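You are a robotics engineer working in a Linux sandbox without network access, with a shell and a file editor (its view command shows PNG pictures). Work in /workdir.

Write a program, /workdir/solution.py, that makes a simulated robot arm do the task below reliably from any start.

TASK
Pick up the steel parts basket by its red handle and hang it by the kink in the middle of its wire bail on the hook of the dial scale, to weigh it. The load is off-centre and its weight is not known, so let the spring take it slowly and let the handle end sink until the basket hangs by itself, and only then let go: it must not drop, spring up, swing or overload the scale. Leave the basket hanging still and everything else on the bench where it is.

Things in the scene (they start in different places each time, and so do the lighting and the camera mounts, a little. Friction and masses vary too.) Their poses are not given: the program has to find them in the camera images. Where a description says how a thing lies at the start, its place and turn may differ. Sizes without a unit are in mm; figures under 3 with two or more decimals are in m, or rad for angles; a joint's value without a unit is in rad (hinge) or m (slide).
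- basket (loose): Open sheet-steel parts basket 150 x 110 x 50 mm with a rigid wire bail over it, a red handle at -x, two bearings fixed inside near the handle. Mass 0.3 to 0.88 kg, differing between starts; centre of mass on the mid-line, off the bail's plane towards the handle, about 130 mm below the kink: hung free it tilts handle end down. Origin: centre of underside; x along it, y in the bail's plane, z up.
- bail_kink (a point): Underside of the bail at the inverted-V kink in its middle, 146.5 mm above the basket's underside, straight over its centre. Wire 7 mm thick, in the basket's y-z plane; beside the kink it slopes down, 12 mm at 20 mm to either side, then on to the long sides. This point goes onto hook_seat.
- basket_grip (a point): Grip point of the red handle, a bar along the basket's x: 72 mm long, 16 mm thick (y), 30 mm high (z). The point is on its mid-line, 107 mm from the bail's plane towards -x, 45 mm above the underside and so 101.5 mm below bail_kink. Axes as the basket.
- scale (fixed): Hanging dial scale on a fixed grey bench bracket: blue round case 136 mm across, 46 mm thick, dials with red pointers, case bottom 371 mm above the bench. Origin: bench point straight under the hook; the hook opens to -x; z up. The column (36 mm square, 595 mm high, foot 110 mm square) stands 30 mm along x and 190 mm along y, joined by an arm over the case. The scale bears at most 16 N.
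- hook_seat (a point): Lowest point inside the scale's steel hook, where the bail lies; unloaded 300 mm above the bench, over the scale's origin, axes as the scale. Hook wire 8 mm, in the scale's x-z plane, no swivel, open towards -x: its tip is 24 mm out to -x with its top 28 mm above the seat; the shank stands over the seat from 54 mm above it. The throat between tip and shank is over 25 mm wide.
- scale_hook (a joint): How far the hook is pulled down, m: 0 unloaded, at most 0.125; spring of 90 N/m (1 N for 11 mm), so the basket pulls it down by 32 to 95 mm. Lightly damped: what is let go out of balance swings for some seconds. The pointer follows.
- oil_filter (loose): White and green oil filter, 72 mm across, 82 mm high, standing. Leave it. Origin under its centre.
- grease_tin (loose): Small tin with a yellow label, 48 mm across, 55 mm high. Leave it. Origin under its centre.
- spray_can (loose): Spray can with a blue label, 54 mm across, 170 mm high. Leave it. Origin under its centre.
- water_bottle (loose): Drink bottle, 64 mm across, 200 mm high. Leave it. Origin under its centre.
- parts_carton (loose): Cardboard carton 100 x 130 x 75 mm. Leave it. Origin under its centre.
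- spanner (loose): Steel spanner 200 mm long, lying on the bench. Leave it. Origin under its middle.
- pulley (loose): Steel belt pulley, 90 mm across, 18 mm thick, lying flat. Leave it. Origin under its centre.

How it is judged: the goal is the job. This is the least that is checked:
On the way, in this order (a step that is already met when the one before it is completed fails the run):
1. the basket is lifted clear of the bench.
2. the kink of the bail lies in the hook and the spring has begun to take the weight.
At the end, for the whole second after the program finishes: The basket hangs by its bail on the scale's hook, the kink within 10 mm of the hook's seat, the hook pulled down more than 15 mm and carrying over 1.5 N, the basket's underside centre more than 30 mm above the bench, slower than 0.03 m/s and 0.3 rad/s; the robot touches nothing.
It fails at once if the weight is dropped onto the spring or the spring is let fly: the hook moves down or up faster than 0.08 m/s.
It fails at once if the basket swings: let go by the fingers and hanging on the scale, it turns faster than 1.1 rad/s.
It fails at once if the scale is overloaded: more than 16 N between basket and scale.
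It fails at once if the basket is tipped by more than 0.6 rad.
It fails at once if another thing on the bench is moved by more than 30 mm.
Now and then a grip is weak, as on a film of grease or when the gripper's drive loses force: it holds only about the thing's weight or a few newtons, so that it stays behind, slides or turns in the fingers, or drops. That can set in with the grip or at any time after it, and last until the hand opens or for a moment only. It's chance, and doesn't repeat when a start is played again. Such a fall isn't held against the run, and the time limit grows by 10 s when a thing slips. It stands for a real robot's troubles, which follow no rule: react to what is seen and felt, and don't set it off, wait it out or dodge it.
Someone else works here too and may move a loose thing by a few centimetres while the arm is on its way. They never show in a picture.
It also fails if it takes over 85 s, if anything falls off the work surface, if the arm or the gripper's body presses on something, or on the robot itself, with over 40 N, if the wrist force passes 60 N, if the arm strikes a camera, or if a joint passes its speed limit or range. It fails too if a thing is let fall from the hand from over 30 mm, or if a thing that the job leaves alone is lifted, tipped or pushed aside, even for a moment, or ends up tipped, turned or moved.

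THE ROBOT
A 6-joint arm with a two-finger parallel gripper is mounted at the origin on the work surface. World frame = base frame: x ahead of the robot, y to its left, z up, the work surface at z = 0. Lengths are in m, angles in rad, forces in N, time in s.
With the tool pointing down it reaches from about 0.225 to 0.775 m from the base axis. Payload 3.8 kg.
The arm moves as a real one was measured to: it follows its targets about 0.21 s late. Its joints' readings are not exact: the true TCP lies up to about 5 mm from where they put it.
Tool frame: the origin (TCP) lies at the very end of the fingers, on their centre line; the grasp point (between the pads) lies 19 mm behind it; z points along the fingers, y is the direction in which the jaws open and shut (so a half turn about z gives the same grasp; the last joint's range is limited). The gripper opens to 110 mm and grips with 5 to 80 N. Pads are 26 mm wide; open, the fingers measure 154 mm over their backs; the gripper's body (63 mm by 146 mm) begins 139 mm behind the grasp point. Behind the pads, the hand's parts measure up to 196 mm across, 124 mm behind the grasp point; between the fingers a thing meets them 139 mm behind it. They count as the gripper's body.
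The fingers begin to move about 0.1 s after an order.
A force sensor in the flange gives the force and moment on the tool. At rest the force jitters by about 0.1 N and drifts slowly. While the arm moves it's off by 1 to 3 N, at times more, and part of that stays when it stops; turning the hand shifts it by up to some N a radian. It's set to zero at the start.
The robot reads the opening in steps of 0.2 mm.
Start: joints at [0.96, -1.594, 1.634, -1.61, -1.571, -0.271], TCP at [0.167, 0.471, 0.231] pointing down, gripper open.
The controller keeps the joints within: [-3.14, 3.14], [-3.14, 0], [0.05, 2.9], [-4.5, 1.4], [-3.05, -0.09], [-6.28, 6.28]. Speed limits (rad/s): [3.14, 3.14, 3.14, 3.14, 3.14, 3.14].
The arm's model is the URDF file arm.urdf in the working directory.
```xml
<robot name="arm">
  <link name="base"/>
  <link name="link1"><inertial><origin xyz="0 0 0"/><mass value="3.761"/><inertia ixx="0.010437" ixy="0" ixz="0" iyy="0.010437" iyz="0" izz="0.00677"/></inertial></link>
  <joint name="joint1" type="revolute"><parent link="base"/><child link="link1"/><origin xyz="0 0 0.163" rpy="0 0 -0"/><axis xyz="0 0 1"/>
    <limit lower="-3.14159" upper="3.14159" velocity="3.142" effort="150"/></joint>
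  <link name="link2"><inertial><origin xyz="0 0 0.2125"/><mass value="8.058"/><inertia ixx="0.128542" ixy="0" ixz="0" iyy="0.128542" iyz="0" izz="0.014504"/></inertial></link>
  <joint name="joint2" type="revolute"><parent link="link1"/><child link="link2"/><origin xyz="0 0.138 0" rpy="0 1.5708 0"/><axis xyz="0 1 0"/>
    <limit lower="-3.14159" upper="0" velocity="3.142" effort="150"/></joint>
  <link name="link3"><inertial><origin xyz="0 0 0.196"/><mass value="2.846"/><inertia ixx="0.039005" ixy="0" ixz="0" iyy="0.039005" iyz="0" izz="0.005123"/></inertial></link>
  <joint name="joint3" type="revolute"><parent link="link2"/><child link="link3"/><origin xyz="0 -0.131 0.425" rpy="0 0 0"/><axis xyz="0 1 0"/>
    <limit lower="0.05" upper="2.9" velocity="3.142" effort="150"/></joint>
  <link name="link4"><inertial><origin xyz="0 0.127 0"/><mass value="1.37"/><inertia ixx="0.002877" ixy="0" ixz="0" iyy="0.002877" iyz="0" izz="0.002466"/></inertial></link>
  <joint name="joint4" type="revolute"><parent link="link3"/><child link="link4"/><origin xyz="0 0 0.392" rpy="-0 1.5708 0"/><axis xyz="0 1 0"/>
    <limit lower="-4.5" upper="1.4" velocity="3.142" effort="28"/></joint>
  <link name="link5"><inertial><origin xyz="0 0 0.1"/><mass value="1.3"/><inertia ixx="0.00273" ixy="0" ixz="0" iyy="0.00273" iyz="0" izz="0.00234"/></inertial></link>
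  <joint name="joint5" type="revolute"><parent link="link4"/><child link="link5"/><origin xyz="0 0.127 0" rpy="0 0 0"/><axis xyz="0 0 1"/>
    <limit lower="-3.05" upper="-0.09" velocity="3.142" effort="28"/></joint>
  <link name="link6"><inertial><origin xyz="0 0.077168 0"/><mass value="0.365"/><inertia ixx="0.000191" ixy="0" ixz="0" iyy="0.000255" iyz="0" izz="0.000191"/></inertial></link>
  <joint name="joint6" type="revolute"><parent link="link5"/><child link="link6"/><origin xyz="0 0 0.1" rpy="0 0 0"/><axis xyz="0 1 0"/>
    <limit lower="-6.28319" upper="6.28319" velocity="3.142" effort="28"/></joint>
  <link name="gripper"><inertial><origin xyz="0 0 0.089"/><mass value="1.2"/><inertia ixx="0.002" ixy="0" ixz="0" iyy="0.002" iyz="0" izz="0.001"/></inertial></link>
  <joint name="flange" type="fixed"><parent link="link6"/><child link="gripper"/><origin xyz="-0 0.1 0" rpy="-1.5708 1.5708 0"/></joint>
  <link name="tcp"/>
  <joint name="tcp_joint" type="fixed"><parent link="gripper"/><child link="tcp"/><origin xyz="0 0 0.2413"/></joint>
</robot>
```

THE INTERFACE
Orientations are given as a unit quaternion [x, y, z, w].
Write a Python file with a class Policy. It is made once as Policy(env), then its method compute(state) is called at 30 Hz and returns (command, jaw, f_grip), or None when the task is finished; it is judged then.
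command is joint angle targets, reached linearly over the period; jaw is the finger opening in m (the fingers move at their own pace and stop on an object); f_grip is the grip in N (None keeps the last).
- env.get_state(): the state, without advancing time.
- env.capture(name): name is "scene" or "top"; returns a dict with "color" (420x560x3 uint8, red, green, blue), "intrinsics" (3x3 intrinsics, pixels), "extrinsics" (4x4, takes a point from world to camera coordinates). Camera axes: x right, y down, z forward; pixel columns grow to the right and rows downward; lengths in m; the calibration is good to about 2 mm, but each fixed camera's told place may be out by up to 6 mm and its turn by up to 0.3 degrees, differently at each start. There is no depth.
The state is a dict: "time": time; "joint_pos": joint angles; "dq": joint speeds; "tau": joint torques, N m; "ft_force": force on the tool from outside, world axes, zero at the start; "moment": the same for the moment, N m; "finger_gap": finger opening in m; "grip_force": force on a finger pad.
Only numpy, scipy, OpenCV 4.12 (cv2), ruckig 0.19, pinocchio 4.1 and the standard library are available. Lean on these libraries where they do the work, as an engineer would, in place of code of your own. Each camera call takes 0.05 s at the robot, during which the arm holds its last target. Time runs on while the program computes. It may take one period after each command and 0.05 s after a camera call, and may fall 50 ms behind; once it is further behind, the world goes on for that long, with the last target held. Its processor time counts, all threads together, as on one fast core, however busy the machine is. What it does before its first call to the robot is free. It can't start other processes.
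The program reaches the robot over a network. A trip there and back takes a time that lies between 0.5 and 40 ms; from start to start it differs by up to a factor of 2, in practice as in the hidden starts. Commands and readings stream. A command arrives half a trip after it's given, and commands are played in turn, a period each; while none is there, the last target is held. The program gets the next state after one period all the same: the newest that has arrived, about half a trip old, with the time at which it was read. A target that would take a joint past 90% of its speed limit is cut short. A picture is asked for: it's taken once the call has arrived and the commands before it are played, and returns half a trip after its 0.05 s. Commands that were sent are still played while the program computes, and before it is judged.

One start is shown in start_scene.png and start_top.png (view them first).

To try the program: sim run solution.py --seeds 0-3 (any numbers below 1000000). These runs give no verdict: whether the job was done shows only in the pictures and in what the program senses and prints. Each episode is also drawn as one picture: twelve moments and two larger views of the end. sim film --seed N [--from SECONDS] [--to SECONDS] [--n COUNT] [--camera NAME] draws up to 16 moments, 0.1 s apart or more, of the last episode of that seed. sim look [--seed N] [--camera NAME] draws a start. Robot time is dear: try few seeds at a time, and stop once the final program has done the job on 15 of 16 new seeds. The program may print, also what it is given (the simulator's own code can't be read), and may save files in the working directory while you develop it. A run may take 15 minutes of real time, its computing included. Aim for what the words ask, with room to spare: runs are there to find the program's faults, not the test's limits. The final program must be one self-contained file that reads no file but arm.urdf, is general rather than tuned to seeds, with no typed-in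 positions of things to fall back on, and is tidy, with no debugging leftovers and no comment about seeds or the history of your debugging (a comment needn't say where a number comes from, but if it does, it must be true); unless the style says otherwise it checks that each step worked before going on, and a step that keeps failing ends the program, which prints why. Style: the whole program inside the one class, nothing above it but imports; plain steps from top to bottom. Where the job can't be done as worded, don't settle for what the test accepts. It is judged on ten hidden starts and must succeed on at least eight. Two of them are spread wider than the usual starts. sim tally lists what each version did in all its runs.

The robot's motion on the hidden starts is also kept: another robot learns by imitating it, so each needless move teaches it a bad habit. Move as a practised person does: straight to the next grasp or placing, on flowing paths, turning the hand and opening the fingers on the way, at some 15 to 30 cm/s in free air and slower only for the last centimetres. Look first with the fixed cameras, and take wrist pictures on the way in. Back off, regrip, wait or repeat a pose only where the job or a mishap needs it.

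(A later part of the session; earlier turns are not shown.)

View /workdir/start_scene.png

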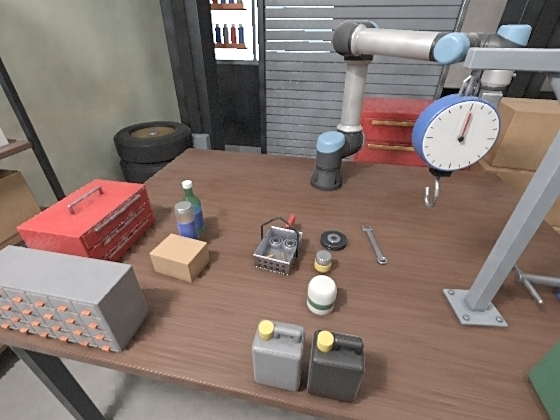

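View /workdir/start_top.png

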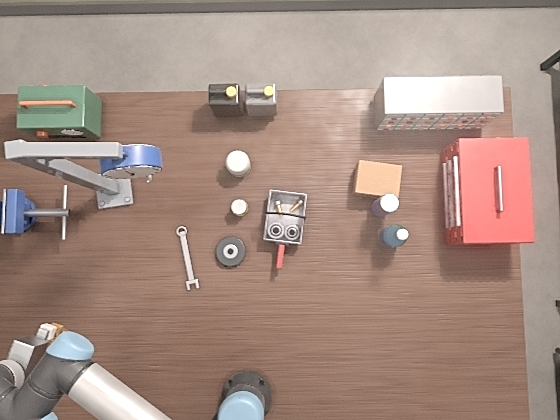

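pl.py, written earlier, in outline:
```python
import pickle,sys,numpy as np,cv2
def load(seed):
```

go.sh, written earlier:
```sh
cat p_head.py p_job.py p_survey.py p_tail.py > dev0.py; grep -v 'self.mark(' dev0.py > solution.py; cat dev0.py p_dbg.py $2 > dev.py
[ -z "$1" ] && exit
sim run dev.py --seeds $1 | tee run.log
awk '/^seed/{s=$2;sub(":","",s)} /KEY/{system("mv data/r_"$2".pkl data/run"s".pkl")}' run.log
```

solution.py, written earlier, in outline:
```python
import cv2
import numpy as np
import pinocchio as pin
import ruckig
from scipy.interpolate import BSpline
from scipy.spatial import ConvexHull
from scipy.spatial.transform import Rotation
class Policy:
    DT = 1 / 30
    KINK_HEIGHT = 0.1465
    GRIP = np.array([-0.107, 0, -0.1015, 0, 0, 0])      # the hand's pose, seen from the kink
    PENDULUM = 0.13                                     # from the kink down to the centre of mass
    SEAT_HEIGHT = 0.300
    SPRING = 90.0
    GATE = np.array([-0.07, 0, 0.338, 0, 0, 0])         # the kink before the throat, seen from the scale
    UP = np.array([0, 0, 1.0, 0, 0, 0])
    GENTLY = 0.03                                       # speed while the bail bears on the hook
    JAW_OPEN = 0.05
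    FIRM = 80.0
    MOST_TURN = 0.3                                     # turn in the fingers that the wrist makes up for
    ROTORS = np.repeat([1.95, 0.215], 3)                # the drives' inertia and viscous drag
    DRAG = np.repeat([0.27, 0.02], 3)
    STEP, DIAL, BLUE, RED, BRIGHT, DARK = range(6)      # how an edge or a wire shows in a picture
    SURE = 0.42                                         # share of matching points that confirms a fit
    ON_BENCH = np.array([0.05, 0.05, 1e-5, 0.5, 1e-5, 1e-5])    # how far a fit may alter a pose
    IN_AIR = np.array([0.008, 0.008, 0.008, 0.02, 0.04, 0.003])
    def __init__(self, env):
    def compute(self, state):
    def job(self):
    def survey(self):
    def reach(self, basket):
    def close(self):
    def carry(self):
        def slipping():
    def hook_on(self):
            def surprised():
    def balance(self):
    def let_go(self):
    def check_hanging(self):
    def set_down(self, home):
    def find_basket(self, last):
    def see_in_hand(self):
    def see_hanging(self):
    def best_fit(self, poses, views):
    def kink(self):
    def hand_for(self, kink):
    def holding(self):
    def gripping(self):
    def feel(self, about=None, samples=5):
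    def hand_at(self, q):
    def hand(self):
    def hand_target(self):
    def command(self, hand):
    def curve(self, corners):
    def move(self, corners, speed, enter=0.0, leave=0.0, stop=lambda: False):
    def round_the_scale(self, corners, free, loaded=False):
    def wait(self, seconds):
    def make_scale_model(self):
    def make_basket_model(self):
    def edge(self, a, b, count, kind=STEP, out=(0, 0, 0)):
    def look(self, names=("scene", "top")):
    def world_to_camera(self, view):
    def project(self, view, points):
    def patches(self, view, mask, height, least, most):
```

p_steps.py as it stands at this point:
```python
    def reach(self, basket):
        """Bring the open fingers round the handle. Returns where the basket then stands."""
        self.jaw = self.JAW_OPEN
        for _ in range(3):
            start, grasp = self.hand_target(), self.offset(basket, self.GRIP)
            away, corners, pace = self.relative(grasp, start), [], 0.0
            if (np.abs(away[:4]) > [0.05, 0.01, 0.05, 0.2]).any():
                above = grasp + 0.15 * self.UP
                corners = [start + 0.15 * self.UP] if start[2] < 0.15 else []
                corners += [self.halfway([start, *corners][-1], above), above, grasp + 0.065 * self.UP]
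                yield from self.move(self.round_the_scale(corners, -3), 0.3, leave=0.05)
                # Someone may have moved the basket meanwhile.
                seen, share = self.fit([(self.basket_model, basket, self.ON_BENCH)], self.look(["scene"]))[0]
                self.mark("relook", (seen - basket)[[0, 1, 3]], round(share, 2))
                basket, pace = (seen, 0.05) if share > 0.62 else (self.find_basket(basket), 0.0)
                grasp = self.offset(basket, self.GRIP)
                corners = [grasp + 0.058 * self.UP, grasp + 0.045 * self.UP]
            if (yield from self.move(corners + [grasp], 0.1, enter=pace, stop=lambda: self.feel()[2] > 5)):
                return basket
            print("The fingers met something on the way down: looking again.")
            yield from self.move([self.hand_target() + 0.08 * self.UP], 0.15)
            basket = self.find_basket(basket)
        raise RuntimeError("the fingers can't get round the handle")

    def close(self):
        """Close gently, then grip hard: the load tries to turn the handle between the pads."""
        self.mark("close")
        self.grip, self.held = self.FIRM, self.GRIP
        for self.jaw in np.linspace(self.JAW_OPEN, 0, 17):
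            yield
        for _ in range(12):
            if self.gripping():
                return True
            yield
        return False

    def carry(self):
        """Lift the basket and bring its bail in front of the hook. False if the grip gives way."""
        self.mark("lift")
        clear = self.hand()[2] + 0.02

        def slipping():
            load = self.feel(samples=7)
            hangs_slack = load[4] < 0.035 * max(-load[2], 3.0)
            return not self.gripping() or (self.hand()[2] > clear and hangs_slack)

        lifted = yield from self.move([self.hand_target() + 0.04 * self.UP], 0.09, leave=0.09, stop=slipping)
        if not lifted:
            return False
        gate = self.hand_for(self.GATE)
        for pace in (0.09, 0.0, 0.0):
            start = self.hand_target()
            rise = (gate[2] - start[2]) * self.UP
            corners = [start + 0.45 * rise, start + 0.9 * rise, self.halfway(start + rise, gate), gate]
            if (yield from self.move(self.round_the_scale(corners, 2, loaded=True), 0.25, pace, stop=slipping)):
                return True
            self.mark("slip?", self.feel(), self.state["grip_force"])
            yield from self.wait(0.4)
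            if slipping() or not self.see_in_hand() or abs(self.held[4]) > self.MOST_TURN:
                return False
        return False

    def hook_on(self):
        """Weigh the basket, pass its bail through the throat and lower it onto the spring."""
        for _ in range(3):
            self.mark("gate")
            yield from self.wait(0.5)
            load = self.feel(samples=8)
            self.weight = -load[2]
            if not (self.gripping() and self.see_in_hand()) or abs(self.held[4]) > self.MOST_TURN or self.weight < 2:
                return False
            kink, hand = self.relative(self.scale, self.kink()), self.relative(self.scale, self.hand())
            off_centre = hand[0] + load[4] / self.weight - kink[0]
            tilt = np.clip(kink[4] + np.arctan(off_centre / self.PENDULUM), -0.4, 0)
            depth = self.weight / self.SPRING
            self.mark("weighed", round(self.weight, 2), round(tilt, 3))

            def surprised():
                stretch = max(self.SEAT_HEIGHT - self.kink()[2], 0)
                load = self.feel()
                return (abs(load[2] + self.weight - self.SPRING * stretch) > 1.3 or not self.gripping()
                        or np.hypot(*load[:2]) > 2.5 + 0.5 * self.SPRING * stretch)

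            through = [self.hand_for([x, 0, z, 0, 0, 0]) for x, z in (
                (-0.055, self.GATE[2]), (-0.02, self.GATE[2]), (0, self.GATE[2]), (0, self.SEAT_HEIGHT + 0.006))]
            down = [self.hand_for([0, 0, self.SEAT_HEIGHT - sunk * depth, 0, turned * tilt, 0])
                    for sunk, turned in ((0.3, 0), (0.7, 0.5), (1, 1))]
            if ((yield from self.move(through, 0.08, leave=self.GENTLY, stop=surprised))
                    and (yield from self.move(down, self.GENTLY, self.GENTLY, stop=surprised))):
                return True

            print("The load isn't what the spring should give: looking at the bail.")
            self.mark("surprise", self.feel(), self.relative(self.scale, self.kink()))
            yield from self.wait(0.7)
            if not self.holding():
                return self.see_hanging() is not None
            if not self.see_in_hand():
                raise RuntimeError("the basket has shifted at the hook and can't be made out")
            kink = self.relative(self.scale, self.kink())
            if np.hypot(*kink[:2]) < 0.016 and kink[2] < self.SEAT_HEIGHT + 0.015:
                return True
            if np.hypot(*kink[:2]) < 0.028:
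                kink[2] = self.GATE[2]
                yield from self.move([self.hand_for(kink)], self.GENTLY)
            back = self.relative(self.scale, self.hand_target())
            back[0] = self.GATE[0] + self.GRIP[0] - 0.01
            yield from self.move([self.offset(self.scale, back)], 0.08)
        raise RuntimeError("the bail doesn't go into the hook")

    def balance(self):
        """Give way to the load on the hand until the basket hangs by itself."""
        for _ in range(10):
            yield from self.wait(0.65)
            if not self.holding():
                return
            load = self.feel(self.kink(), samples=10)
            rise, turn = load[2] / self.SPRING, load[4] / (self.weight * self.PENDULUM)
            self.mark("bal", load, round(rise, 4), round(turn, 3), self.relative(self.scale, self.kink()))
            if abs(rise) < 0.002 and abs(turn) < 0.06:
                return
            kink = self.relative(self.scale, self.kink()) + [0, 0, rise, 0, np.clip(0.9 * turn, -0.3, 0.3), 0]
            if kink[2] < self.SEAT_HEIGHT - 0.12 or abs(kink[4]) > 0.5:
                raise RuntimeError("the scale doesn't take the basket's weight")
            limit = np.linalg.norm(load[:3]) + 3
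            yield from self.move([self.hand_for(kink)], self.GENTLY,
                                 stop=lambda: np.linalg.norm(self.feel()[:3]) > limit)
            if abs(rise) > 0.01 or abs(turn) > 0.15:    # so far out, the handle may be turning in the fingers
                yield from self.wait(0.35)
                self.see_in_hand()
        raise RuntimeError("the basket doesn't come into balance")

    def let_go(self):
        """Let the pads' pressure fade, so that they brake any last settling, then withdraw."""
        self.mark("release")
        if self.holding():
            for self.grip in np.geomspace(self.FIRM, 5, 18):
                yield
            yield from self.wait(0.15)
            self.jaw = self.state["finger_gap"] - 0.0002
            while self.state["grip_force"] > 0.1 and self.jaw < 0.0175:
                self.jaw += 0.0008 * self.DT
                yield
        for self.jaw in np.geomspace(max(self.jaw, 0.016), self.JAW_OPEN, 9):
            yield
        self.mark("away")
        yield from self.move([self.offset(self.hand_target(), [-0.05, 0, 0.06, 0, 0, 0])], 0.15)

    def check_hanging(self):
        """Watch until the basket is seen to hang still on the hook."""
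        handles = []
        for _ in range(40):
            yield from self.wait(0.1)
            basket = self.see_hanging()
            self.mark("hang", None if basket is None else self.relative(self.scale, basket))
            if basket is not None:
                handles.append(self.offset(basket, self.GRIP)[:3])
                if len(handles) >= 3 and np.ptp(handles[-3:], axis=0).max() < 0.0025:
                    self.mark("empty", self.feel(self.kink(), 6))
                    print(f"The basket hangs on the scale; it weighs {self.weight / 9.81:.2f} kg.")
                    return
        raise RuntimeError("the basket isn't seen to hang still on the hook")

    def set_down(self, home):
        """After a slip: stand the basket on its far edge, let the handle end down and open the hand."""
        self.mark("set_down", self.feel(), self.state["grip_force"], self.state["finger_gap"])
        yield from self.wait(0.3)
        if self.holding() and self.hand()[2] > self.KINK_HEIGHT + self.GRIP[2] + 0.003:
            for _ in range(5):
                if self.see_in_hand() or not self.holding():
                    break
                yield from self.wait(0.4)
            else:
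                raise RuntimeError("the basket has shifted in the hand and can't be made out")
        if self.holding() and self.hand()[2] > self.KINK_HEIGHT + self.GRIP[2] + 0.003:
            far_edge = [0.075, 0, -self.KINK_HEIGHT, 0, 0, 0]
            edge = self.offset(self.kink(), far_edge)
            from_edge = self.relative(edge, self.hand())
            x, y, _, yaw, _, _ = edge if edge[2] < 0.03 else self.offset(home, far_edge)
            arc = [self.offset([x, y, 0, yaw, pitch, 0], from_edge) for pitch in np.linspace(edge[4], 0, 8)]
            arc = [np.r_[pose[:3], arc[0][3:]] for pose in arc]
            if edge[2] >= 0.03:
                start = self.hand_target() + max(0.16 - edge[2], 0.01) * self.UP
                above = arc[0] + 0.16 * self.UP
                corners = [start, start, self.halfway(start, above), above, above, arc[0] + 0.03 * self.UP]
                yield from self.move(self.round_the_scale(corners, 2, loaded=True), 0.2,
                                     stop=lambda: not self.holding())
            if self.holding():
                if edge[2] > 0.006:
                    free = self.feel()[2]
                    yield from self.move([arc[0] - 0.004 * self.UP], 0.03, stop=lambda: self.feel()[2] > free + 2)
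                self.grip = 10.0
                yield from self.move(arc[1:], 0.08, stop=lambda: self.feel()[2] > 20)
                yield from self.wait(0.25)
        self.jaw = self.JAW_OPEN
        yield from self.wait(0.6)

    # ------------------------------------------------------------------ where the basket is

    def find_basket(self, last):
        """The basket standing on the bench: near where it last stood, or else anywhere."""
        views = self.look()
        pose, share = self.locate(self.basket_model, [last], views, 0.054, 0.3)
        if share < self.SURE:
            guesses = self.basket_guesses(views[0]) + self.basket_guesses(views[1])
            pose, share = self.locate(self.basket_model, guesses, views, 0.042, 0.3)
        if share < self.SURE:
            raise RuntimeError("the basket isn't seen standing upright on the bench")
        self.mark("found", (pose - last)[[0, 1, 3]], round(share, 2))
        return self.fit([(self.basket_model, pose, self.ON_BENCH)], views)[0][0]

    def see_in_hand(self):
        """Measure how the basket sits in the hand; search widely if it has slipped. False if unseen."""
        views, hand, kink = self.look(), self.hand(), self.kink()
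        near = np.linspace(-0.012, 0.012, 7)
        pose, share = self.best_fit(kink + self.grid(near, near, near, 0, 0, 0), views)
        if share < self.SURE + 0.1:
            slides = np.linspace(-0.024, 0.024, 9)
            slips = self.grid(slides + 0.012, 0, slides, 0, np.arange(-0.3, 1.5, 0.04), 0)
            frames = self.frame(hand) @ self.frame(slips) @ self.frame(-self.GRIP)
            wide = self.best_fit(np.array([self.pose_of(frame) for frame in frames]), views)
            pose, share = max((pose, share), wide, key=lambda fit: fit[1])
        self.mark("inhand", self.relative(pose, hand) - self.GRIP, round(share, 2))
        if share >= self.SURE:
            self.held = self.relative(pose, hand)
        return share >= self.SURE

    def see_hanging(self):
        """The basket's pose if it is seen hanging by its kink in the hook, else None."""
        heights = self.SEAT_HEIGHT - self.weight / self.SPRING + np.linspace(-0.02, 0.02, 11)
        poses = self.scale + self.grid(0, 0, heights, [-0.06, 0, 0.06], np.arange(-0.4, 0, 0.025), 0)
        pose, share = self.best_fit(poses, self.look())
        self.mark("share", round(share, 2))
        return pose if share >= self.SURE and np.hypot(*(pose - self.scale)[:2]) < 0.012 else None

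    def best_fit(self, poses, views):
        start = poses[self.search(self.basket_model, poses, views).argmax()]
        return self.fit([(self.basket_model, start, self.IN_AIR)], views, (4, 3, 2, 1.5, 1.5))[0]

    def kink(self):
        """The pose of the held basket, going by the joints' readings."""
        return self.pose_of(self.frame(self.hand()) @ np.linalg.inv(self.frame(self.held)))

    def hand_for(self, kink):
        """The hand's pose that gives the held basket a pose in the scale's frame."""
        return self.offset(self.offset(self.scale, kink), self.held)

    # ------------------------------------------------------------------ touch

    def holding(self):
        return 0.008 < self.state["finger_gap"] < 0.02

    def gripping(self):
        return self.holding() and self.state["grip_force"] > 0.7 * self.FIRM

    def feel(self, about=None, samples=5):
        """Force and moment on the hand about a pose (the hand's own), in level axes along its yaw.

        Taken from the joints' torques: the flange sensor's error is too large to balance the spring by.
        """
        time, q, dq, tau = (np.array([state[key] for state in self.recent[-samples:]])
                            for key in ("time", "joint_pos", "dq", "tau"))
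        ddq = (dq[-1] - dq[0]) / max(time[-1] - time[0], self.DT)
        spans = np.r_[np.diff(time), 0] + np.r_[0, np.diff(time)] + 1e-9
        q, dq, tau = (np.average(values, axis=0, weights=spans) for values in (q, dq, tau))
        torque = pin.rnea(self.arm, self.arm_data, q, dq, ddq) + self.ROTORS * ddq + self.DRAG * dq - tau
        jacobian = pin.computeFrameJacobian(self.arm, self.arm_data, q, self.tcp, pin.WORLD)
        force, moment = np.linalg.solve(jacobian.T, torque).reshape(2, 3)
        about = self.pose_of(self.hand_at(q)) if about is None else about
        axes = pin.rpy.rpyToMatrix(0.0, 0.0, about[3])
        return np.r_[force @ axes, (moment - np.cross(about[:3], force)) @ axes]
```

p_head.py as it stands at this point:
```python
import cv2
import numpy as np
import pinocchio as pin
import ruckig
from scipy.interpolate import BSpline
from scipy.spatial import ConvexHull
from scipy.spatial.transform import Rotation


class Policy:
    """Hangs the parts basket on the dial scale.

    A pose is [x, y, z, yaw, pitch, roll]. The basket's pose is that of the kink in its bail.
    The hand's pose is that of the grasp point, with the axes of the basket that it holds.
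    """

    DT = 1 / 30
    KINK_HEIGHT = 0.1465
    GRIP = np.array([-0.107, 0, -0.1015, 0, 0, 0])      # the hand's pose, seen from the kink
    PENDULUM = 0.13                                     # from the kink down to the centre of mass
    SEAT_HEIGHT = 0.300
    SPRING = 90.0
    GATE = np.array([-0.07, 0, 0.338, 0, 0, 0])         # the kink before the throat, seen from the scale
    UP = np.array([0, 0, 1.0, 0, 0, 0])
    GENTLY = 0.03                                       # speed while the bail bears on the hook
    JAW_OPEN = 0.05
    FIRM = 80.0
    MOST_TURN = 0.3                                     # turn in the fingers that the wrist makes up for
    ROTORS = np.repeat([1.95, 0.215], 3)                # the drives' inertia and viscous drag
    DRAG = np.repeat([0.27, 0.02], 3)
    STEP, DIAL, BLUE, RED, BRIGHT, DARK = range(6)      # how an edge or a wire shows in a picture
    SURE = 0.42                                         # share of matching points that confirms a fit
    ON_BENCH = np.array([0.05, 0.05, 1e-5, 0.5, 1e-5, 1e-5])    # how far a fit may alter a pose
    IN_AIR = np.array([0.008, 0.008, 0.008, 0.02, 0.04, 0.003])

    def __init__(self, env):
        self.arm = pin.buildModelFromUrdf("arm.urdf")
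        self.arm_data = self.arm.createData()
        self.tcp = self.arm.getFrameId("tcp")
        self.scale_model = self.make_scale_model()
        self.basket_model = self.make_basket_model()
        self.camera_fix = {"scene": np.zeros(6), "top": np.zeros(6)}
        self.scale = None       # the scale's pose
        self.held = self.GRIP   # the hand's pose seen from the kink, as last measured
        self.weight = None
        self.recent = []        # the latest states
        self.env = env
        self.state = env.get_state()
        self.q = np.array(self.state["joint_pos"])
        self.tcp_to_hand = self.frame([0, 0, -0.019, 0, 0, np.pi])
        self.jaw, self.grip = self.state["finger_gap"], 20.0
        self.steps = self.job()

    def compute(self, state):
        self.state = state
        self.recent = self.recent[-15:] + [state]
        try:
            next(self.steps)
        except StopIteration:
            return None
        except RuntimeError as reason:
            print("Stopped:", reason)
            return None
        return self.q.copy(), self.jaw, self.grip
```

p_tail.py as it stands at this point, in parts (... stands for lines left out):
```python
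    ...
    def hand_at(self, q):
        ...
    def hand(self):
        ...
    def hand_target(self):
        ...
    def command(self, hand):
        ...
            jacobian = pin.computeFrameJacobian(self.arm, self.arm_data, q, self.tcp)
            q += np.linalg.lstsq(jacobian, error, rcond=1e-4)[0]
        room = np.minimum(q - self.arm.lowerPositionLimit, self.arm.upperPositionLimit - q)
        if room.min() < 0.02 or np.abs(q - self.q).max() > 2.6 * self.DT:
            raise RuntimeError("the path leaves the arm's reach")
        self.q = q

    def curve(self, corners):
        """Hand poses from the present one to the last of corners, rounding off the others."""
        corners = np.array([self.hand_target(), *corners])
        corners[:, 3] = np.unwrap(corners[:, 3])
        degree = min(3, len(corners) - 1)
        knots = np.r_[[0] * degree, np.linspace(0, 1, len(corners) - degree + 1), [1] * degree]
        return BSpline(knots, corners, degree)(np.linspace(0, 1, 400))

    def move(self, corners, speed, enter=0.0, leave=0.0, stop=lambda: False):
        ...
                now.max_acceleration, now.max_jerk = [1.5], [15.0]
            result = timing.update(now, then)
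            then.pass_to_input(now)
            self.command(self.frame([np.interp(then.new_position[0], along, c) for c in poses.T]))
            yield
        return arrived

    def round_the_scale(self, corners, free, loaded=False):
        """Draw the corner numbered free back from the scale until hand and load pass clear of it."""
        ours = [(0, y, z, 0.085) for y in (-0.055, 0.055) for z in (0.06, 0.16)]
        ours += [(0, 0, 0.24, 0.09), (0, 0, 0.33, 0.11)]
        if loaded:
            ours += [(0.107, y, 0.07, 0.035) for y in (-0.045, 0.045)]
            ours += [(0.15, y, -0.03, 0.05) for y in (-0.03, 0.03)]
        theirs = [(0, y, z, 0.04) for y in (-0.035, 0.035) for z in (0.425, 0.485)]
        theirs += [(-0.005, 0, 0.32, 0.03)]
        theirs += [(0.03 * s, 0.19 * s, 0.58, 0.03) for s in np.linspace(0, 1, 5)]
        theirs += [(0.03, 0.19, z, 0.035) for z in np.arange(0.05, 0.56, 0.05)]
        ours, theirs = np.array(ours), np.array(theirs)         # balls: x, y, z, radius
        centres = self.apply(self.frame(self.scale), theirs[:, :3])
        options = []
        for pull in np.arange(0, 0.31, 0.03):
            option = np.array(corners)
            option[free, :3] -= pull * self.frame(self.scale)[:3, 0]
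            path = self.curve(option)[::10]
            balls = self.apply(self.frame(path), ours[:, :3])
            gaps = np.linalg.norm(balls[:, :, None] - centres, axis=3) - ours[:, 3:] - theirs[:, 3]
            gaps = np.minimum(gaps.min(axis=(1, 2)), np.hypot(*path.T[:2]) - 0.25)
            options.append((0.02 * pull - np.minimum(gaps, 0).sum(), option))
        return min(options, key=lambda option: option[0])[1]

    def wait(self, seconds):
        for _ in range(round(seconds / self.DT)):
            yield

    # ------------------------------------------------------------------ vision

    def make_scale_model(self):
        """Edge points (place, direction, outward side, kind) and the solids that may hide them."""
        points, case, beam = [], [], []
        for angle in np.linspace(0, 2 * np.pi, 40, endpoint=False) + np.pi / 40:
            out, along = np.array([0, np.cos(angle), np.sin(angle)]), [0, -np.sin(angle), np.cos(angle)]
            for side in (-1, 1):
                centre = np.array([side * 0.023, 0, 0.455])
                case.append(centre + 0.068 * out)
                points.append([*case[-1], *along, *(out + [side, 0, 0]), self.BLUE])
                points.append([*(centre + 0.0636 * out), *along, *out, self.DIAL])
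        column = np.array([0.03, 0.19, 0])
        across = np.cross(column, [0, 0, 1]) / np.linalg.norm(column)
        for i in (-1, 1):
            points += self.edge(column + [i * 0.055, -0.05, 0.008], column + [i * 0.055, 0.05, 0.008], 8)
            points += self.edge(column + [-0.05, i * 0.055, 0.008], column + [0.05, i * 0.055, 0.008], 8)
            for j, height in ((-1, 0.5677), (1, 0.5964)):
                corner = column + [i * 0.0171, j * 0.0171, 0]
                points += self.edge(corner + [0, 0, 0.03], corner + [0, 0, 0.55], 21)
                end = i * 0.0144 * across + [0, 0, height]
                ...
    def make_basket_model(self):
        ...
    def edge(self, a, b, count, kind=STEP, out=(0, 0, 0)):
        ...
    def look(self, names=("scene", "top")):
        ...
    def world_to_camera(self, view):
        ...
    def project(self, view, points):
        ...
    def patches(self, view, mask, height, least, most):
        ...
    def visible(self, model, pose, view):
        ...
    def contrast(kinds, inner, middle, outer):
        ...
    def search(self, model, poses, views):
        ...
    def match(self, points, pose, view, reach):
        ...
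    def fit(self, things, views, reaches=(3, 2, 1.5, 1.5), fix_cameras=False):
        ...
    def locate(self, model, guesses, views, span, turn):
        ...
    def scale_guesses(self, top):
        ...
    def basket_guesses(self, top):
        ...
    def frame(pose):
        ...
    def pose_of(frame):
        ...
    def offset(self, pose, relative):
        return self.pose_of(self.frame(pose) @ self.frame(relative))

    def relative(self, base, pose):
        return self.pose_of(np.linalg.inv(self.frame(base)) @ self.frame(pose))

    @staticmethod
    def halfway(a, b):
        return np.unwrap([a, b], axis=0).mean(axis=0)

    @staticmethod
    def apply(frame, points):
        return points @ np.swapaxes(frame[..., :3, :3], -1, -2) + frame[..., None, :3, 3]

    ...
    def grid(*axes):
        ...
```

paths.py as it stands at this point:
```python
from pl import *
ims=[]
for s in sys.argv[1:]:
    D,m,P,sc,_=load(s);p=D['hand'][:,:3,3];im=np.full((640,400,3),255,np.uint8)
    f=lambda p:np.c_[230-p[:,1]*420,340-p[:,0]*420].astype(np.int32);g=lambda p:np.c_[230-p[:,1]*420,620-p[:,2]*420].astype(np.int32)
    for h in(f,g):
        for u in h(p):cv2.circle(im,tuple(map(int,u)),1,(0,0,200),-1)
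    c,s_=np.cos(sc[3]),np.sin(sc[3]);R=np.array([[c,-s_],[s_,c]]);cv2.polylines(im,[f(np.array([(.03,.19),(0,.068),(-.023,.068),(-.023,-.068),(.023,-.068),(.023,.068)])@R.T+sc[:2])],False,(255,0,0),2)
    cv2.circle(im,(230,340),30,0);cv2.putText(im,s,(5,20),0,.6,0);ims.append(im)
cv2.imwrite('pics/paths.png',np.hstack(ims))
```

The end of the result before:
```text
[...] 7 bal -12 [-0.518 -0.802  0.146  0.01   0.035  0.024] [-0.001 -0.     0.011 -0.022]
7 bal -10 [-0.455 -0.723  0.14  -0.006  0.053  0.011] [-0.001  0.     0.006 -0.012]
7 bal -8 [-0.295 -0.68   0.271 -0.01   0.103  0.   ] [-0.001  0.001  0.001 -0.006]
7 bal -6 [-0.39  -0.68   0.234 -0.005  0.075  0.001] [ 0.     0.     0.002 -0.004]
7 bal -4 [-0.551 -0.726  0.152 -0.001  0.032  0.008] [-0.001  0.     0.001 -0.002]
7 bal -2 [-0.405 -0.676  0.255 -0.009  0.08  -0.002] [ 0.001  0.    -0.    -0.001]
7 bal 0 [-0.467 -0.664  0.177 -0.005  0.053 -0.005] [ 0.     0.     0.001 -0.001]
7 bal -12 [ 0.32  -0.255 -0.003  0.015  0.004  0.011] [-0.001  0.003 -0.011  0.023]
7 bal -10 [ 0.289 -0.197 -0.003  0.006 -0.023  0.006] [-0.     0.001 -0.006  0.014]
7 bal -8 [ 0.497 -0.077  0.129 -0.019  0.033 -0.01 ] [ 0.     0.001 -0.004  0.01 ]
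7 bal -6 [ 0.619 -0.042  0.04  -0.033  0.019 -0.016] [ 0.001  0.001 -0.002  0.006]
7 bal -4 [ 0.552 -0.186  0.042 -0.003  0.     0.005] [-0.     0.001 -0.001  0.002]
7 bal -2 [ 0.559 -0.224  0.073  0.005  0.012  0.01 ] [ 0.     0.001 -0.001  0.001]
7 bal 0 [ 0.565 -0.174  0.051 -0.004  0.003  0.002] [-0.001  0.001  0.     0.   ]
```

```bash
cd /workdir; python3 - <<'E'
s=open('p_steps.py').read()
a=s.index("        ddq = (dq[-1]");b=s.index("        torque = pin.rnea")
s=s[:a]+'''        time = time - time.mean()
        ddq = time @ dq / max(time @ time, 1e-6)
        spans = -np.cumsum(time)[:-1] * np.diff(time)       # how much each period counts in that slope
        weights = np.r_[spans, 0] + np.r_[0, spans] + 1e-12
        q, dq, tau = (np.average(values, axis=0, weights=weights) for values in (q, dq, tau))
'''+s[b:]
s=s.replace("self.feel(samples=8)","self.feel(samples=13)").replace("samples=10)","samples=15)").replace("self.wait(0.5)\n            load","self.wait(0.55)\n            load").replace("np.clip(0.9 * turn","np.clip(0.8 * turn")
open('p_steps.py','w').write(s)
s=open('p_head.py').read()
s=s.replace('''        self.arm_data =''','''        # Going by the empty arm's torques, these masses and mass moments differ a little from the URDF's.
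        for link, parameter, extra in ((6, 0, 0.022), (6, 2, 0.0108), (3, 3, -0.0076)):
            parameters = self.arm.inertias[link].toDynamicParameters()
            parameters[parameter] += extra
            self.arm.inertias[link] = pin.Inertia.FromDynamicParameters(parameters)
        self.arm_data =''').replace("[0.27, 0.02]","[0.25, 0.02]")
open('p_head.py','w').write(s)
E
grep -c "spans" p_steps.py; bash go.sh 9-12 | grep -v -e share -e KEY -e close -e lift -e away
```

```text
2
seed 9: ran (20.39 s, 0.34 s of it while the program computed)
  printed:
    3.77 relook [ 0.0018 -0.003   0.0298] 0.24
    3.77 found [-0.0186 -0.0108 -0.003 ] 0.65
    8.76 gate
    9.29 inhand [-0.0019 -0.0009 -0.0011 -0.002  -0.0044 -0.0014] 0.67
    9.29 weighed 3.67 -0.249
    14.47 bal [-0.9735  0.5066  0.2441  0.0137  0.0206  0.0007] 0.0027 0.043 [-0.      0.0001  0.2592  0.0002 -0.2488  0.0001]
    15.64 bal [-0.4428 -0.0079  0.0077  0.0111  0.0007  0.0067] 0.0001 0.001 [-0.0001  0.0001  0.2619  0.0002 -0.2142  0.0001]
    15.64 release
    18.54 hang [-0.0005  0.      0.2616  0.0085 -0.1786  0.0016]
    18.76 hang [-0.0005  0.0001  0.2617  0.0022 -0.1862  0.0016]
    18.98 hang [-0.0004  0.0002  0.2614  0.0215 -0.174   0.002 ]
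    18.98 empty [-0.1276 -0.0335 -0.0729  0.0069 -0.0512  0.0035]
    The basket hangs on the scale; it weighs 0.37 kg.
seed 10: ran (19.99 s, 0.22 s of it while the program computed)
  printed:
    3.66 relook [-0.     -0.     -0.0015] 0.84
    8.35 gate
    8.88 inhand [-0.0026 -0.0026 -0.0016  0.0107 -0.0053 -0.0008] 0.78
    8.88 weighed 3.73 -0.248
    14.07 bal [-0.8913  0.4538  0.3204  0.0094  0.0309  0.0083] 0.0036 0.064 [-0.      0.0001  0.2585  0.0001 -0.2474  0.0001]
    15.38 bal [-0.1     0.0158 -0.0076  0.0123 -0.0074  0.0036] -0.0001 -0.015 [-0.      0.0001  0.2621  0.0001 -0.1966  0.0001]
    15.38 release
    18.14 hang [-0.0007 -0.0003  0.2609 -0.0007 -0.1834  0.001 ]
    18.36 hang [-0.0006 -0.0003  0.261   0.0003 -0.1829  0.001 ]
    18.57 hang [-0.0006 -0.0003  0.261  -0.0002 -0.1832  0.001 ]
    18.57 empty [-0.0998 -0.0384 -0.031   0.0096 -0.0307  0.0037]
    The basket hangs on the scale; it weighs 0.38 kg.
seed 11: stopped at 2.62 s: the arm or the gripper's body pressed on something with over 40 N (gripper body/arm wrist3 on scale_c3) (2.62 s, 0.12 s of it while the program computed)
  printed:
seed 12: ran (20.97 s, 0.26 s of it while the program computed)
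  printed:
    3.51 relook [ 0.     -0.      0.0061] 0.85
    7.83 gate
    8.37 inhand [-0.0025 -0.0025  0.0013  0.0076 -0.2035 -0.0004] 0.71
    8.37 weighed 3.2 -0.217
    13.38 bal [ 0.8716  0.4163  0.2086  0.0232 -0.0072  0.0111] 0.0023 -0.017 [ 0.      0.      0.2646  0.     -0.2171  0.0001]
    14.38 bal [0.6124 0.3313 0.0146 0.0157 0.0036 0.0106] 0.0002 0.009 [ 0.0001  0.0001  0.2669  0.0001 -0.231   0.0002]
    14.38 release
    17.15 hang [ 0.0004  0.0004  0.2693  0.0172 -0.1727  0.0005]
    17.38 hang [-0.0003  0.0003  0.2684  0.0054 -0.2202  0.0005]
    17.59 hang [-0.0009  0.0006  0.2677  0.007  -0.1942  0.0001]
    17.81 hang [-0.0004  0.0005  0.2683  0.0319 -0.1667  0.0003]
    18.03 hang [ 0.0001  0.0004  0.2689  0.0219 -0.1986  0.0008]
    18.25 hang [-0.0005  0.0005  0.2681  0.0071 -0.2087  0.0002]
    18.47 hang [-0.0005  0.0004  0.268   0.0143 -0.1761  0.    ]
    18.68 hang [ 0.0001  0.0003  0.269   0.0306 -0.1771  0.0003]
    18.90 hang [-0.0003  0.0007  0.2685  0.01   -0.2037  0.0006]
    19.12 hang [-0.0006  0.0005  0.268   0.0071 -0.1961  0.0003]
    19.34 hang [-0.0004  0.0003  0.2683  0.0285 -0.1783 -0.    ]
    19.56 hang [-0.0001  0.0004  0.2687  0.0222 -0.1868  0.0007]
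    19.56 empty [-0.0659 -0.0712 -0.0505  0.0156 -0.0308  0.0205]
    The basket hangs on the scale; it weighs 0.33 kg.
seed 9 drawn, picture: /workdir/pics/film_26_9.png
seed 10 drawn, picture: /workdir/pics/film_26_10.png
seed 11 drawn, picture: /workdir/pics/film_26_11.png
seed 12 drawn, picture: /workdir/pics/film_26_12.png
4 run
```

```bash
cd /workdir; grep -A1 ^seed run.log | grep peaks; python3 paths.py 11 2; python3 - <<'E'
from pl import *
D,m,P,sc,_=load(11);print(sc);print(np.c_[D['time'],D['hand'][:,:3,3]][::6])
E
```

View /workdir/pics/film_26_11.png

```text
  peaks (forces smoothed over 0.04 s; joint_speed as a share of its limit): {'wrist_N': 4.55, 'joint_speed': 0.24}; upsets: ['basket was moved 22 mm at 3.5 s']
  peaks (forces smoothed over 0.04 s; joint_speed as a share of its limit): {'wrist_N': 4.6, 'joint_speed': 0.31}
  peaks (forces smoothed over 0.04 s; joint_speed as a share of its limit): {'wrist_N': 96.38, 'joint_speed': 0.29}
  peaks (forces smoothed over 0.04 s; joint_speed as a share of its limit): {'wrist_N': 5.85, 'joint_speed': 0.24}
[ 0.475  0.112 -0.    -0.083  0.    -0.   ]
[[0.    0.167 0.471 0.25 ]
 [0.442 0.167 0.471 0.25 ]
 [0.642 0.165 0.466 0.249]
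 [0.842 0.16  0.445 0.247]
 [1.042 0.158 0.404 0.243]
 [1.242 0.167 0.354 0.238]
 [1.442 0.187 0.303 0.231]
 [1.642 0.215 0.256 0.225]
 [1.842 0.249 0.211 0.218]
 [2.042 0.287 0.17  0.211]]
```

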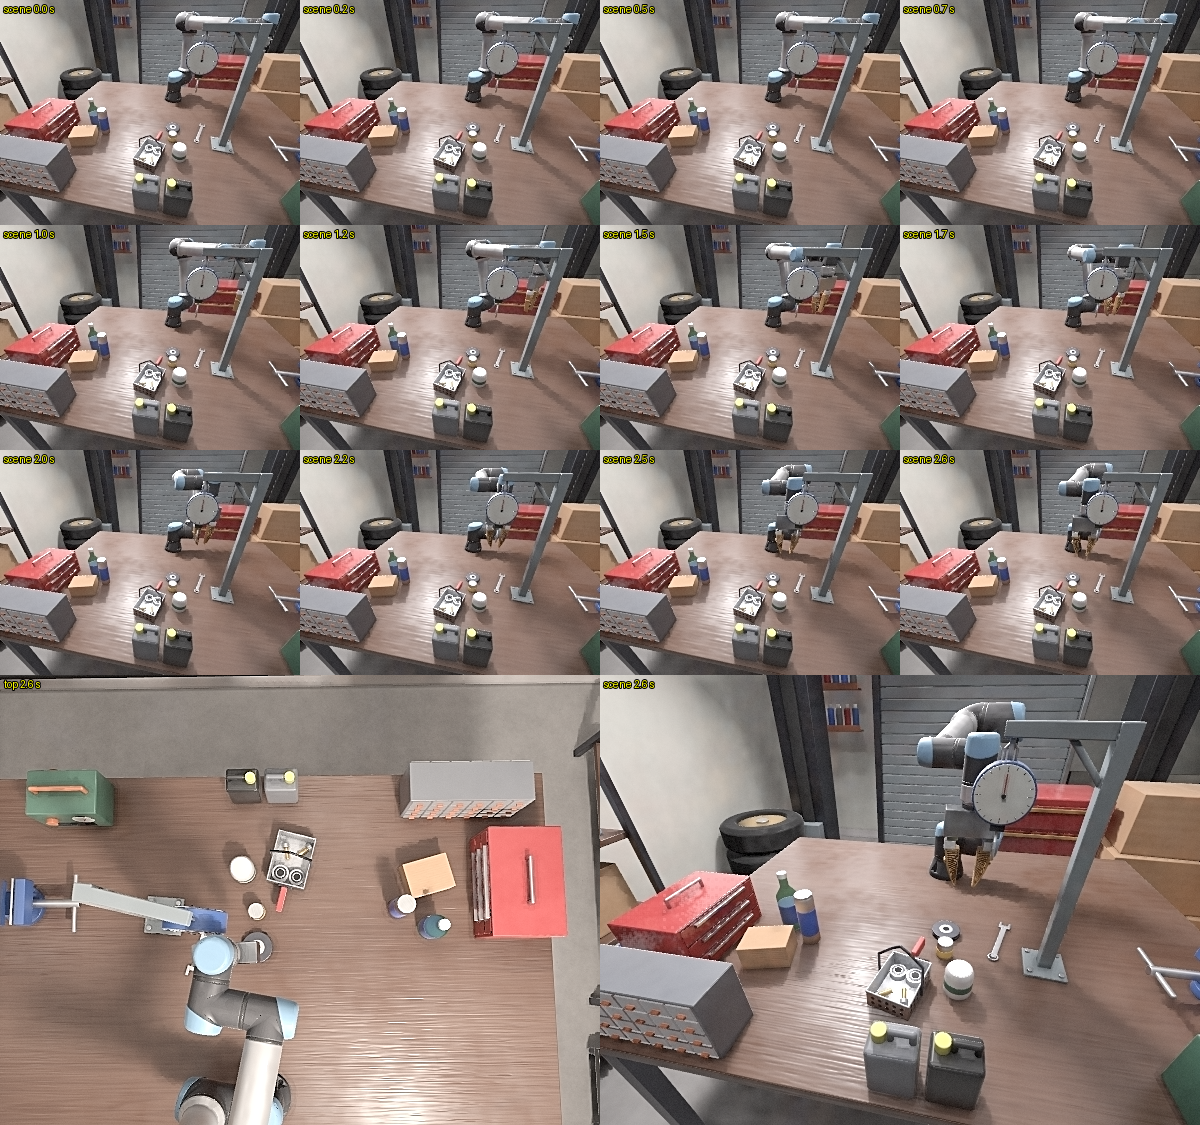

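```bash
cd /workdir; python3 - <<'E'
s=open('p_tail.py').read()
a=s.index("    def round_the_scale");b=s.index("    def wait")
s=s[:a]+'''    def round_the_scale(self, corners, free, loaded=False):
        """Shift the corners numbered in free sideways, as little as lets the path clear the scale."""
        def shifted(shifts):
            result = np.array(corners)
            result[free, :2] += shifts.reshape(-1, 2)
            return result

        def costs(shifts):
            gaps = self.clearance(self.curve(shifted(shifts), 30), loaded)
            return np.r_[np.minimum(gaps - 0.03, 0), 0.03 * shifts, 0.02 * (shifts[2:] - shifts[:-2])]

        shifts = np.zeros(2 * len(free))
        if costs(shifts).min() < -0.005:
            robot_side = np.tile(-0.15 * self.frame(self.scale)[:2, 0], len(free))
            shifts = least_squares(costs, robot_side, ftol=0.01, max_nfev=15).x
        if self.clearance(self.curve(shifted(shifts), 60), loaded).min() < -0.02:
            raise RuntimeError("there is no clear way past the scale")
        return shifted(shifts)

    def clearance(self, hands, loaded):
        """For each hand pose, the room left to the scale and to the robot's own base."""
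        ours = [(0, 0, 0.27, 0.048), (0, 0, 0.35, 0.055)]       # balls: x, y, z, radius
        for side in (-1, 1):
            ours += [(0, side * 0.035, 0.05, 0.04), (0, side * 0.06, 0.13, 0.045), (0, side * 0.045, 0.19, 0.05)]
            if loaded:
                ours += [(0.107, side * 0.045, 0.07, 0.02), (0.107, side * 0.015, 0.097, 0.01),
                         (0.15, side * 0.03, -0.03, 0.04)]
        theirs = [(0, y, z, 0.037) for y in (-0.035, 0.035) for z in (0.425, 0.485)]
        theirs += [(-0.003, 0, 0.32, 0.027)]
        theirs += [(0.03 * s, 0.19 * s, 0.58, 0.03) for s in np.linspace(0, 1, 5)]
        theirs += [(0.03, 0.19, z, 0.035) for z in np.arange(0.15, 0.56, 0.05)]
        ours, theirs = np.array(ours), np.array(theirs)

        # The wrist's other two joints stand back towards the base and to the right of the hand.
        distance = np.hypot(hands[:, 0], hands[:, 1])
        wrists = hands * [1, 1, 1, 0, 0, 0]
        wrists[:, 3] = np.arctan2(hands[:, 1], hands[:, 0]) - np.arcsin(np.minimum(0.134 / distance, 1))
        joints = np.array([(-0.1, 0.01, 0.322, 0.06), (-0.1, -0.127, 0.322, 0.07)])
        balls = np.hstack([self.apply(self.frame(hands), ours[:, :3]), self.apply(self.frame(wrists), joints[:, :3])])
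        gaps = cdist(balls.reshape(-1, 3), self.apply(self.frame(self.scale), theirs[:, :3])) - theirs[:, 3]
        gaps = gaps.min(axis=1).reshape(len(hands), -1) - np.r_[ours[:, 3], joints[:, 3]]
        return np.minimum(gaps.min(axis=1), distance - 0.225)

'''+s[b:]
s=s.replace("def curve(self, corners):","def curve(self, corners, count=400):").replace("np.linspace(0, 1, 400)","np.linspace(0, 1, count)")
open('p_tail.py','w').write(s)
s=open('p_head.py').read()
s=s.replace("from scipy.spatial import ConvexHull\n","from scipy.optimize import least_squares\nfrom scipy.spatial import ConvexHull\nfrom scipy.spatial.distance import cdist\n")
s=s.replace("    SEAT_HEIGHT = 0.300\n","    SEAT_HEIGHT = 0.302                                 # of the kink, which rides 2 mm above the hook's seat\n")
open('p_head.py','w').write(s)
s=open('p_steps.py').read()
s=s.replace('''                above = grasp + 0.15 * self.UP
                corners = [start + 0.15 * self.UP] if start[2] < 0.15 else []
                corners += [self.halfway([start, *corners][-1], above), above, grasp + 0.065 * self.UP]
                yield from self.move(self.round_the_scale(corners, -3), 0.3, leave=0.05)
''','''                above = grasp + 0.15 * self.UP
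                corners = [start + 0.15 * self.UP] if start[2] < 0.15 else []
                corners += [*self.between([start, *corners][-1], above, 2), above, grasp + 0.065 * self.UP]
                yield from self.move(self.round_the_scale(corners, [-4, -3]), 0.3, leave=0.05)
''')
s=s.replace('''        lifted = yield from self.move([self.hand_target() + 0.04 * self.UP], 0.09, leave=0.09, stop=slipping)
        if not lifted:
            return False
        gate = self.hand_for(self.GATE)
        for pace in (0.09, 0.0, 0.0):
            start = self.hand_target()
            rise = (gate[2] - start[2]) * self.UP
            corners = [start + 0.45 * rise, start + 0.9 * rise, self.halfway(start + rise, gate), gate]
            if (yield from self.move(self.round_the_scale(corners, 2, loaded=True), 0.25, pace, stop=slipping)):
''','''        def way_from(start):
            gate = self.hand_for(self.GATE)
            rise = (gate[2] - start[2]) * self.UP
            corners = [start + 0.5 * rise, start + 0.9 * rise, *self.between(start + rise, gate, 1), gate]
            return self.round_the_scale(corners, [1, 2], loaded=True)

        lifted = self.hand_target() + 0.045 * self.UP
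        way = way_from(lifted)
        if not (yield from self.move([lifted], 0.09, leave=0.09, stop=slipping)):
            return False
        for pace in (0.09, 0.0, 0.0):
            if (yield from self.move(way, 0.25, pace, stop=slipping)):
''').replace('''> self.MOST_TURN:
                return False
        return False''','''> self.MOST_TURN:
                return False
            way = way_from(self.hand_target())
        return False''')
s=s.replace("self.halfway(start, above)","*self.between(start, above, 2)").replace("(corners, 2, loaded","(corners, [2, 3], loaded")
open('p_steps.py','w').write(s)
s=open('p_tail.py').read()
s=s.replace('''halfway(a, b):
        return np.unwrap([a, b], axis=0).mean(axis=0)''','''between(a, b, count):
        return np.linspace(*np.unwrap([a, b], axis=0), count + 2)[1:-1]''')
open('p_tail.py','w').write(s)
E
bash go.sh; cat > t_path.py <<'E'
import numpy as np,time,cv2
from solution import Policy
np.set_printoptions(precision=3,suppress=True,linewidth=170)
class E:
    def get_state(s):return dict(joint_pos=np.array([0.96, -1.594, 1.634, -1.61, -1.571, -0.271]),finger_gap=0)
rng=np.random.default_rng(0);R=[];ims=[]
for k in range(300):
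    p=Policy(E());U=rng.uniform;p.scale=np.array([U(.44,.73),U(.07,.3),0,U(-.5,.45),0,0]);b=np.array([U(.49,.73),U(-.28,-.05),.1465,U(-.6,.5),0,0])
    if k==0:p.scale[[0,1,3]]=.475,.112,-.083;b[[0,1,3]]=.681,-.084,-.25
    if k==1:p.scale[[0,1,3]]=.504,.09,-.41;b[[0,1,3]]=.655,-.194,-.34
    if k==2:p.scale[[0,1,3]]=.58,.135,.05;b[[0,1,3]]=.694,-.098,.29
    if k==3:p.scale[[0,1,3]]=.46,.08,.2;b[[0,1,3]]=.72,-.07,-.4
    if np.cos(p.hand()[3]-b[3])<0:p.tcp_to_hand=p.tcp_to_hand@p.frame([0,0,0,np.pi,0,0])
    g=p.offset(b,p.GRIP);ab=g+.15*p.UP;t=time.process_time()
    try:
        c=p.curve(p.round_the_scale([*p.between(p.hand(),ab,2),ab,g+.065*p.UP],[-4,-3]));t=time.process_time()-t
        for x in c[::2]:p.command(p.frame(x))
        s=g+.045*p.UP;list(p.move([s],.1));gate=p.hand_for(p.GATE);r=(gate[2]-s[2])*p.UP
        d=p.curve(p.round_the_scale([s+.5*r,s+.9*r,*p.between(s+r,gate,1),gate],[1,2],True))
        for x in d[::2]:p.command(p.frame(x))
    except RuntimeError as e:print(e,p.scale[[0,1,3]],p.relative(p.scale,g)[[0,1,3]]);continue
    low=d[d[:,2]<.045+.088][-1]
    R.append([p.clearance(c,False).min(),p.clearance(d,True).min(),np.hypot(*(low-s)[:2]),t,*p.relative(p.scale,g)[[0,1,3]]])
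    if k<4:
        im=np.full((400,400,3),255,np.uint8);f=lambda p:np.c_[230-p[:,1]*420,340-p[:,0]*420].astype(np.int32)
        cv2.polylines(im,[f(c),f(d),f(p.apply(p.frame(p.scale),np.array([(.03,.19,0),(0,.068,0),(-.023,.068,0),(-.023,-.068,0),(.023,-.068,0),(.023,.068,0)])))],False,(200,0,0));ims.append(im)
R=np.array(R);print(R[:4]);print(np.percentile(R[:,:4],[0,2,10,50,90,100],axis=0));print(R[np.argsort(R[:,:2].min(1))[:8]]);cv2.imwrite('pics/paths.png',np.hstack(ims))
E
OMP_NUM_THREADS=1 python3 t_path.py
```

View /workdir/pics/paths.png

```text
there is no clear way past the scale [0.46 0.08 0.2 ] [ 0.137 -0.138 -0.6  ]
there is no clear way past the scale [ 0.481  0.115 -0.486] [ 0.125 -0.065 -0.014]
[[-0.003 -0.003  0.037  0.035  0.116 -0.16  -0.167]
 [ 0.029  0.029  0.007  0.022  0.145 -0.208  0.07 ]
 [ 0.035  0.029  0.003  0.002 -0.002 -0.264  0.24 ]
 [ 0.071  0.029  0.002  0.002 -0.126 -0.264 -0.332]]
[[-0.013 -0.012  0.     0.001]
 [ 0.006  0.006  0.     0.001]
 [ 0.029  0.027  0.     0.001]
 [ 0.096  0.029  0.003  0.002]
 [ 0.147  0.03   0.005  0.033]
 [ 0.193  0.033  0.049  0.06 ]]
[[-0.013 -0.012  0.049  0.022  0.072 -0.179 -0.239]
 [-0.003 -0.003  0.037  0.035  0.116 -0.16  -0.167]
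 [ 0.002  0.003  0.031  0.04   0.045 -0.201 -0.059]
 [ 0.004  0.004  0.029  0.034  0.104 -0.178 -0.156]
 [ 0.006  0.005  0.029  0.025 -0.036 -0.123 -0.583]
 [ 0.005  0.006  0.028  0.026  0.079 -0.162 -0.296]
 [ 0.005  0.006  0.024  0.025 -0.001 -0.189 -0.496]
 [ 0.008  0.007  0.025  0.043  0.003 -0.133 -0.138]]
```

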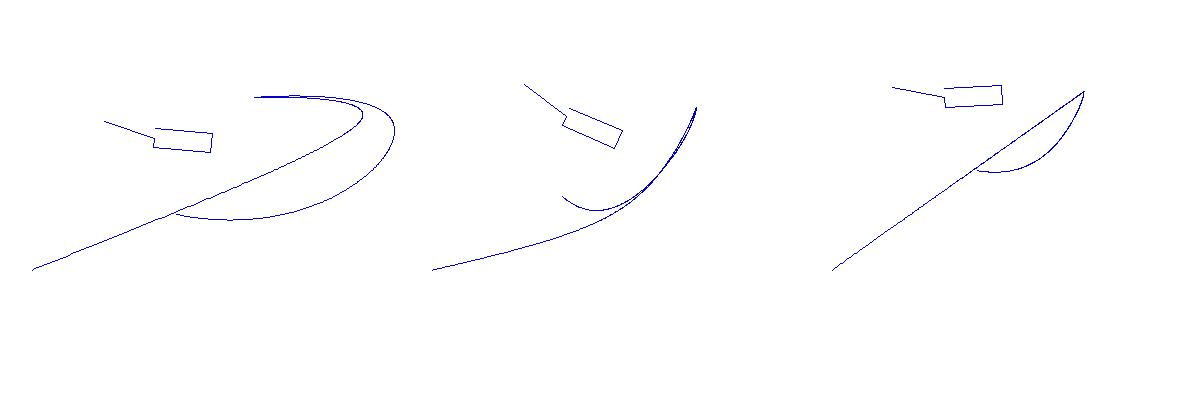

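```bash
cd /workdir; python3 - <<'E'
s=open('p_tail.py').read()
s=s.replace('''            gaps = self.clearance(self.curve(shifted(shifts), 30), loaded)
            return np.r_[np.minimum(gaps - 0.03, 0), 0.03 * shifts, 0.02 * (shifts[2:] - shifts[:-2])]

''','''            path = self.curve(shifted(shifts), 30)
            wanted = np.minimum((room + 0.2 * cdist(path[:, :2], fixed[:, :2])).min(axis=1), 0.035)
            lacking = np.minimum(self.clearance(path, loaded) - wanted, 0)
            return np.r_[lacking, 0.04 * shifts, 0.02 * (shifts[2:] - shifts[:-2])]

        fixed = np.array([self.hand_target(), *np.delete(corners, free, axis=0)])
        room = self.clearance(fixed, loaded)        # near these there is no more to be had
''')
s=s.replace("[(-0.1, 0.01, 0.322, 0.06), (-0.1, -0.127, 0.322, 0.07)]","[(-0.06, 0, 0.322, 0.046), (-0.115, 0, 0.322, 0.048), (-0.1, -0.127, 0.322, 0.065)]")
s=s.replace("[(0, y, z, 0.037) for y in (-0.035, 0.035) for z in (0.425, 0.485)]","[(0, 0.04 * np.cos(a), 0.455 + 0.04 * np.sin(a), 0.034) for a in np.arange(8) * np.pi / 4]").replace("[(-0.003, 0, 0.32, 0.027)]","[(-0.003, 0, 0.32, 0.027), (0, 0, 0.375, 0.025)]")
open('p_tail.py','w').write(s)
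E
bash go.sh; OMP_NUM_THREADS=1 python3 t_path.py
```

View /workdir/pics/paths.png

```text
there is no clear way past the scale [0.46 0.08 0.2 ] [ 0.137 -0.138 -0.6  ]
there is no clear way past the scale [ 0.481  0.115 -0.486] [ 0.125 -0.065 -0.014]
[[ 0.011  0.013  0.009  0.04   0.116 -0.16  -0.167]
 [ 0.034  0.033  0.006  0.028  0.145 -0.208  0.07 ]
 [ 0.042  0.033  0.003  0.003 -0.002 -0.264  0.24 ]
 [ 0.076  0.033  0.002  0.003 -0.126 -0.264 -0.332]]
[[-0.003  0.002  0.     0.002]
 [ 0.027  0.028  0.     0.002]
 [ 0.034  0.03   0.001  0.002]
 [ 0.097  0.033  0.002  0.002]
 [ 0.147  0.033  0.005  0.03 ]
 [ 0.193  0.033  0.009  0.056]]
[[-0.003  0.002  0.005  0.033 -0.036 -0.123 -0.583]
 [ 0.001  0.005  0.006  0.023  0.003 -0.133 -0.138]
 [ 0.002  0.004  0.006  0.017  0.072 -0.179 -0.239]
 [ 0.011  0.013  0.009  0.04   0.116 -0.16  -0.167]
 [ 0.018  0.02   0.007  0.029  0.104 -0.178 -0.156]
 [ 0.018  0.02   0.005  0.017  0.045 -0.201 -0.059]
 [ 0.027  0.029  0.007  0.027  0.079 -0.162 -0.296]
 [ 0.028  0.029  0.005  0.018 -0.001 -0.189 -0.496]]
```

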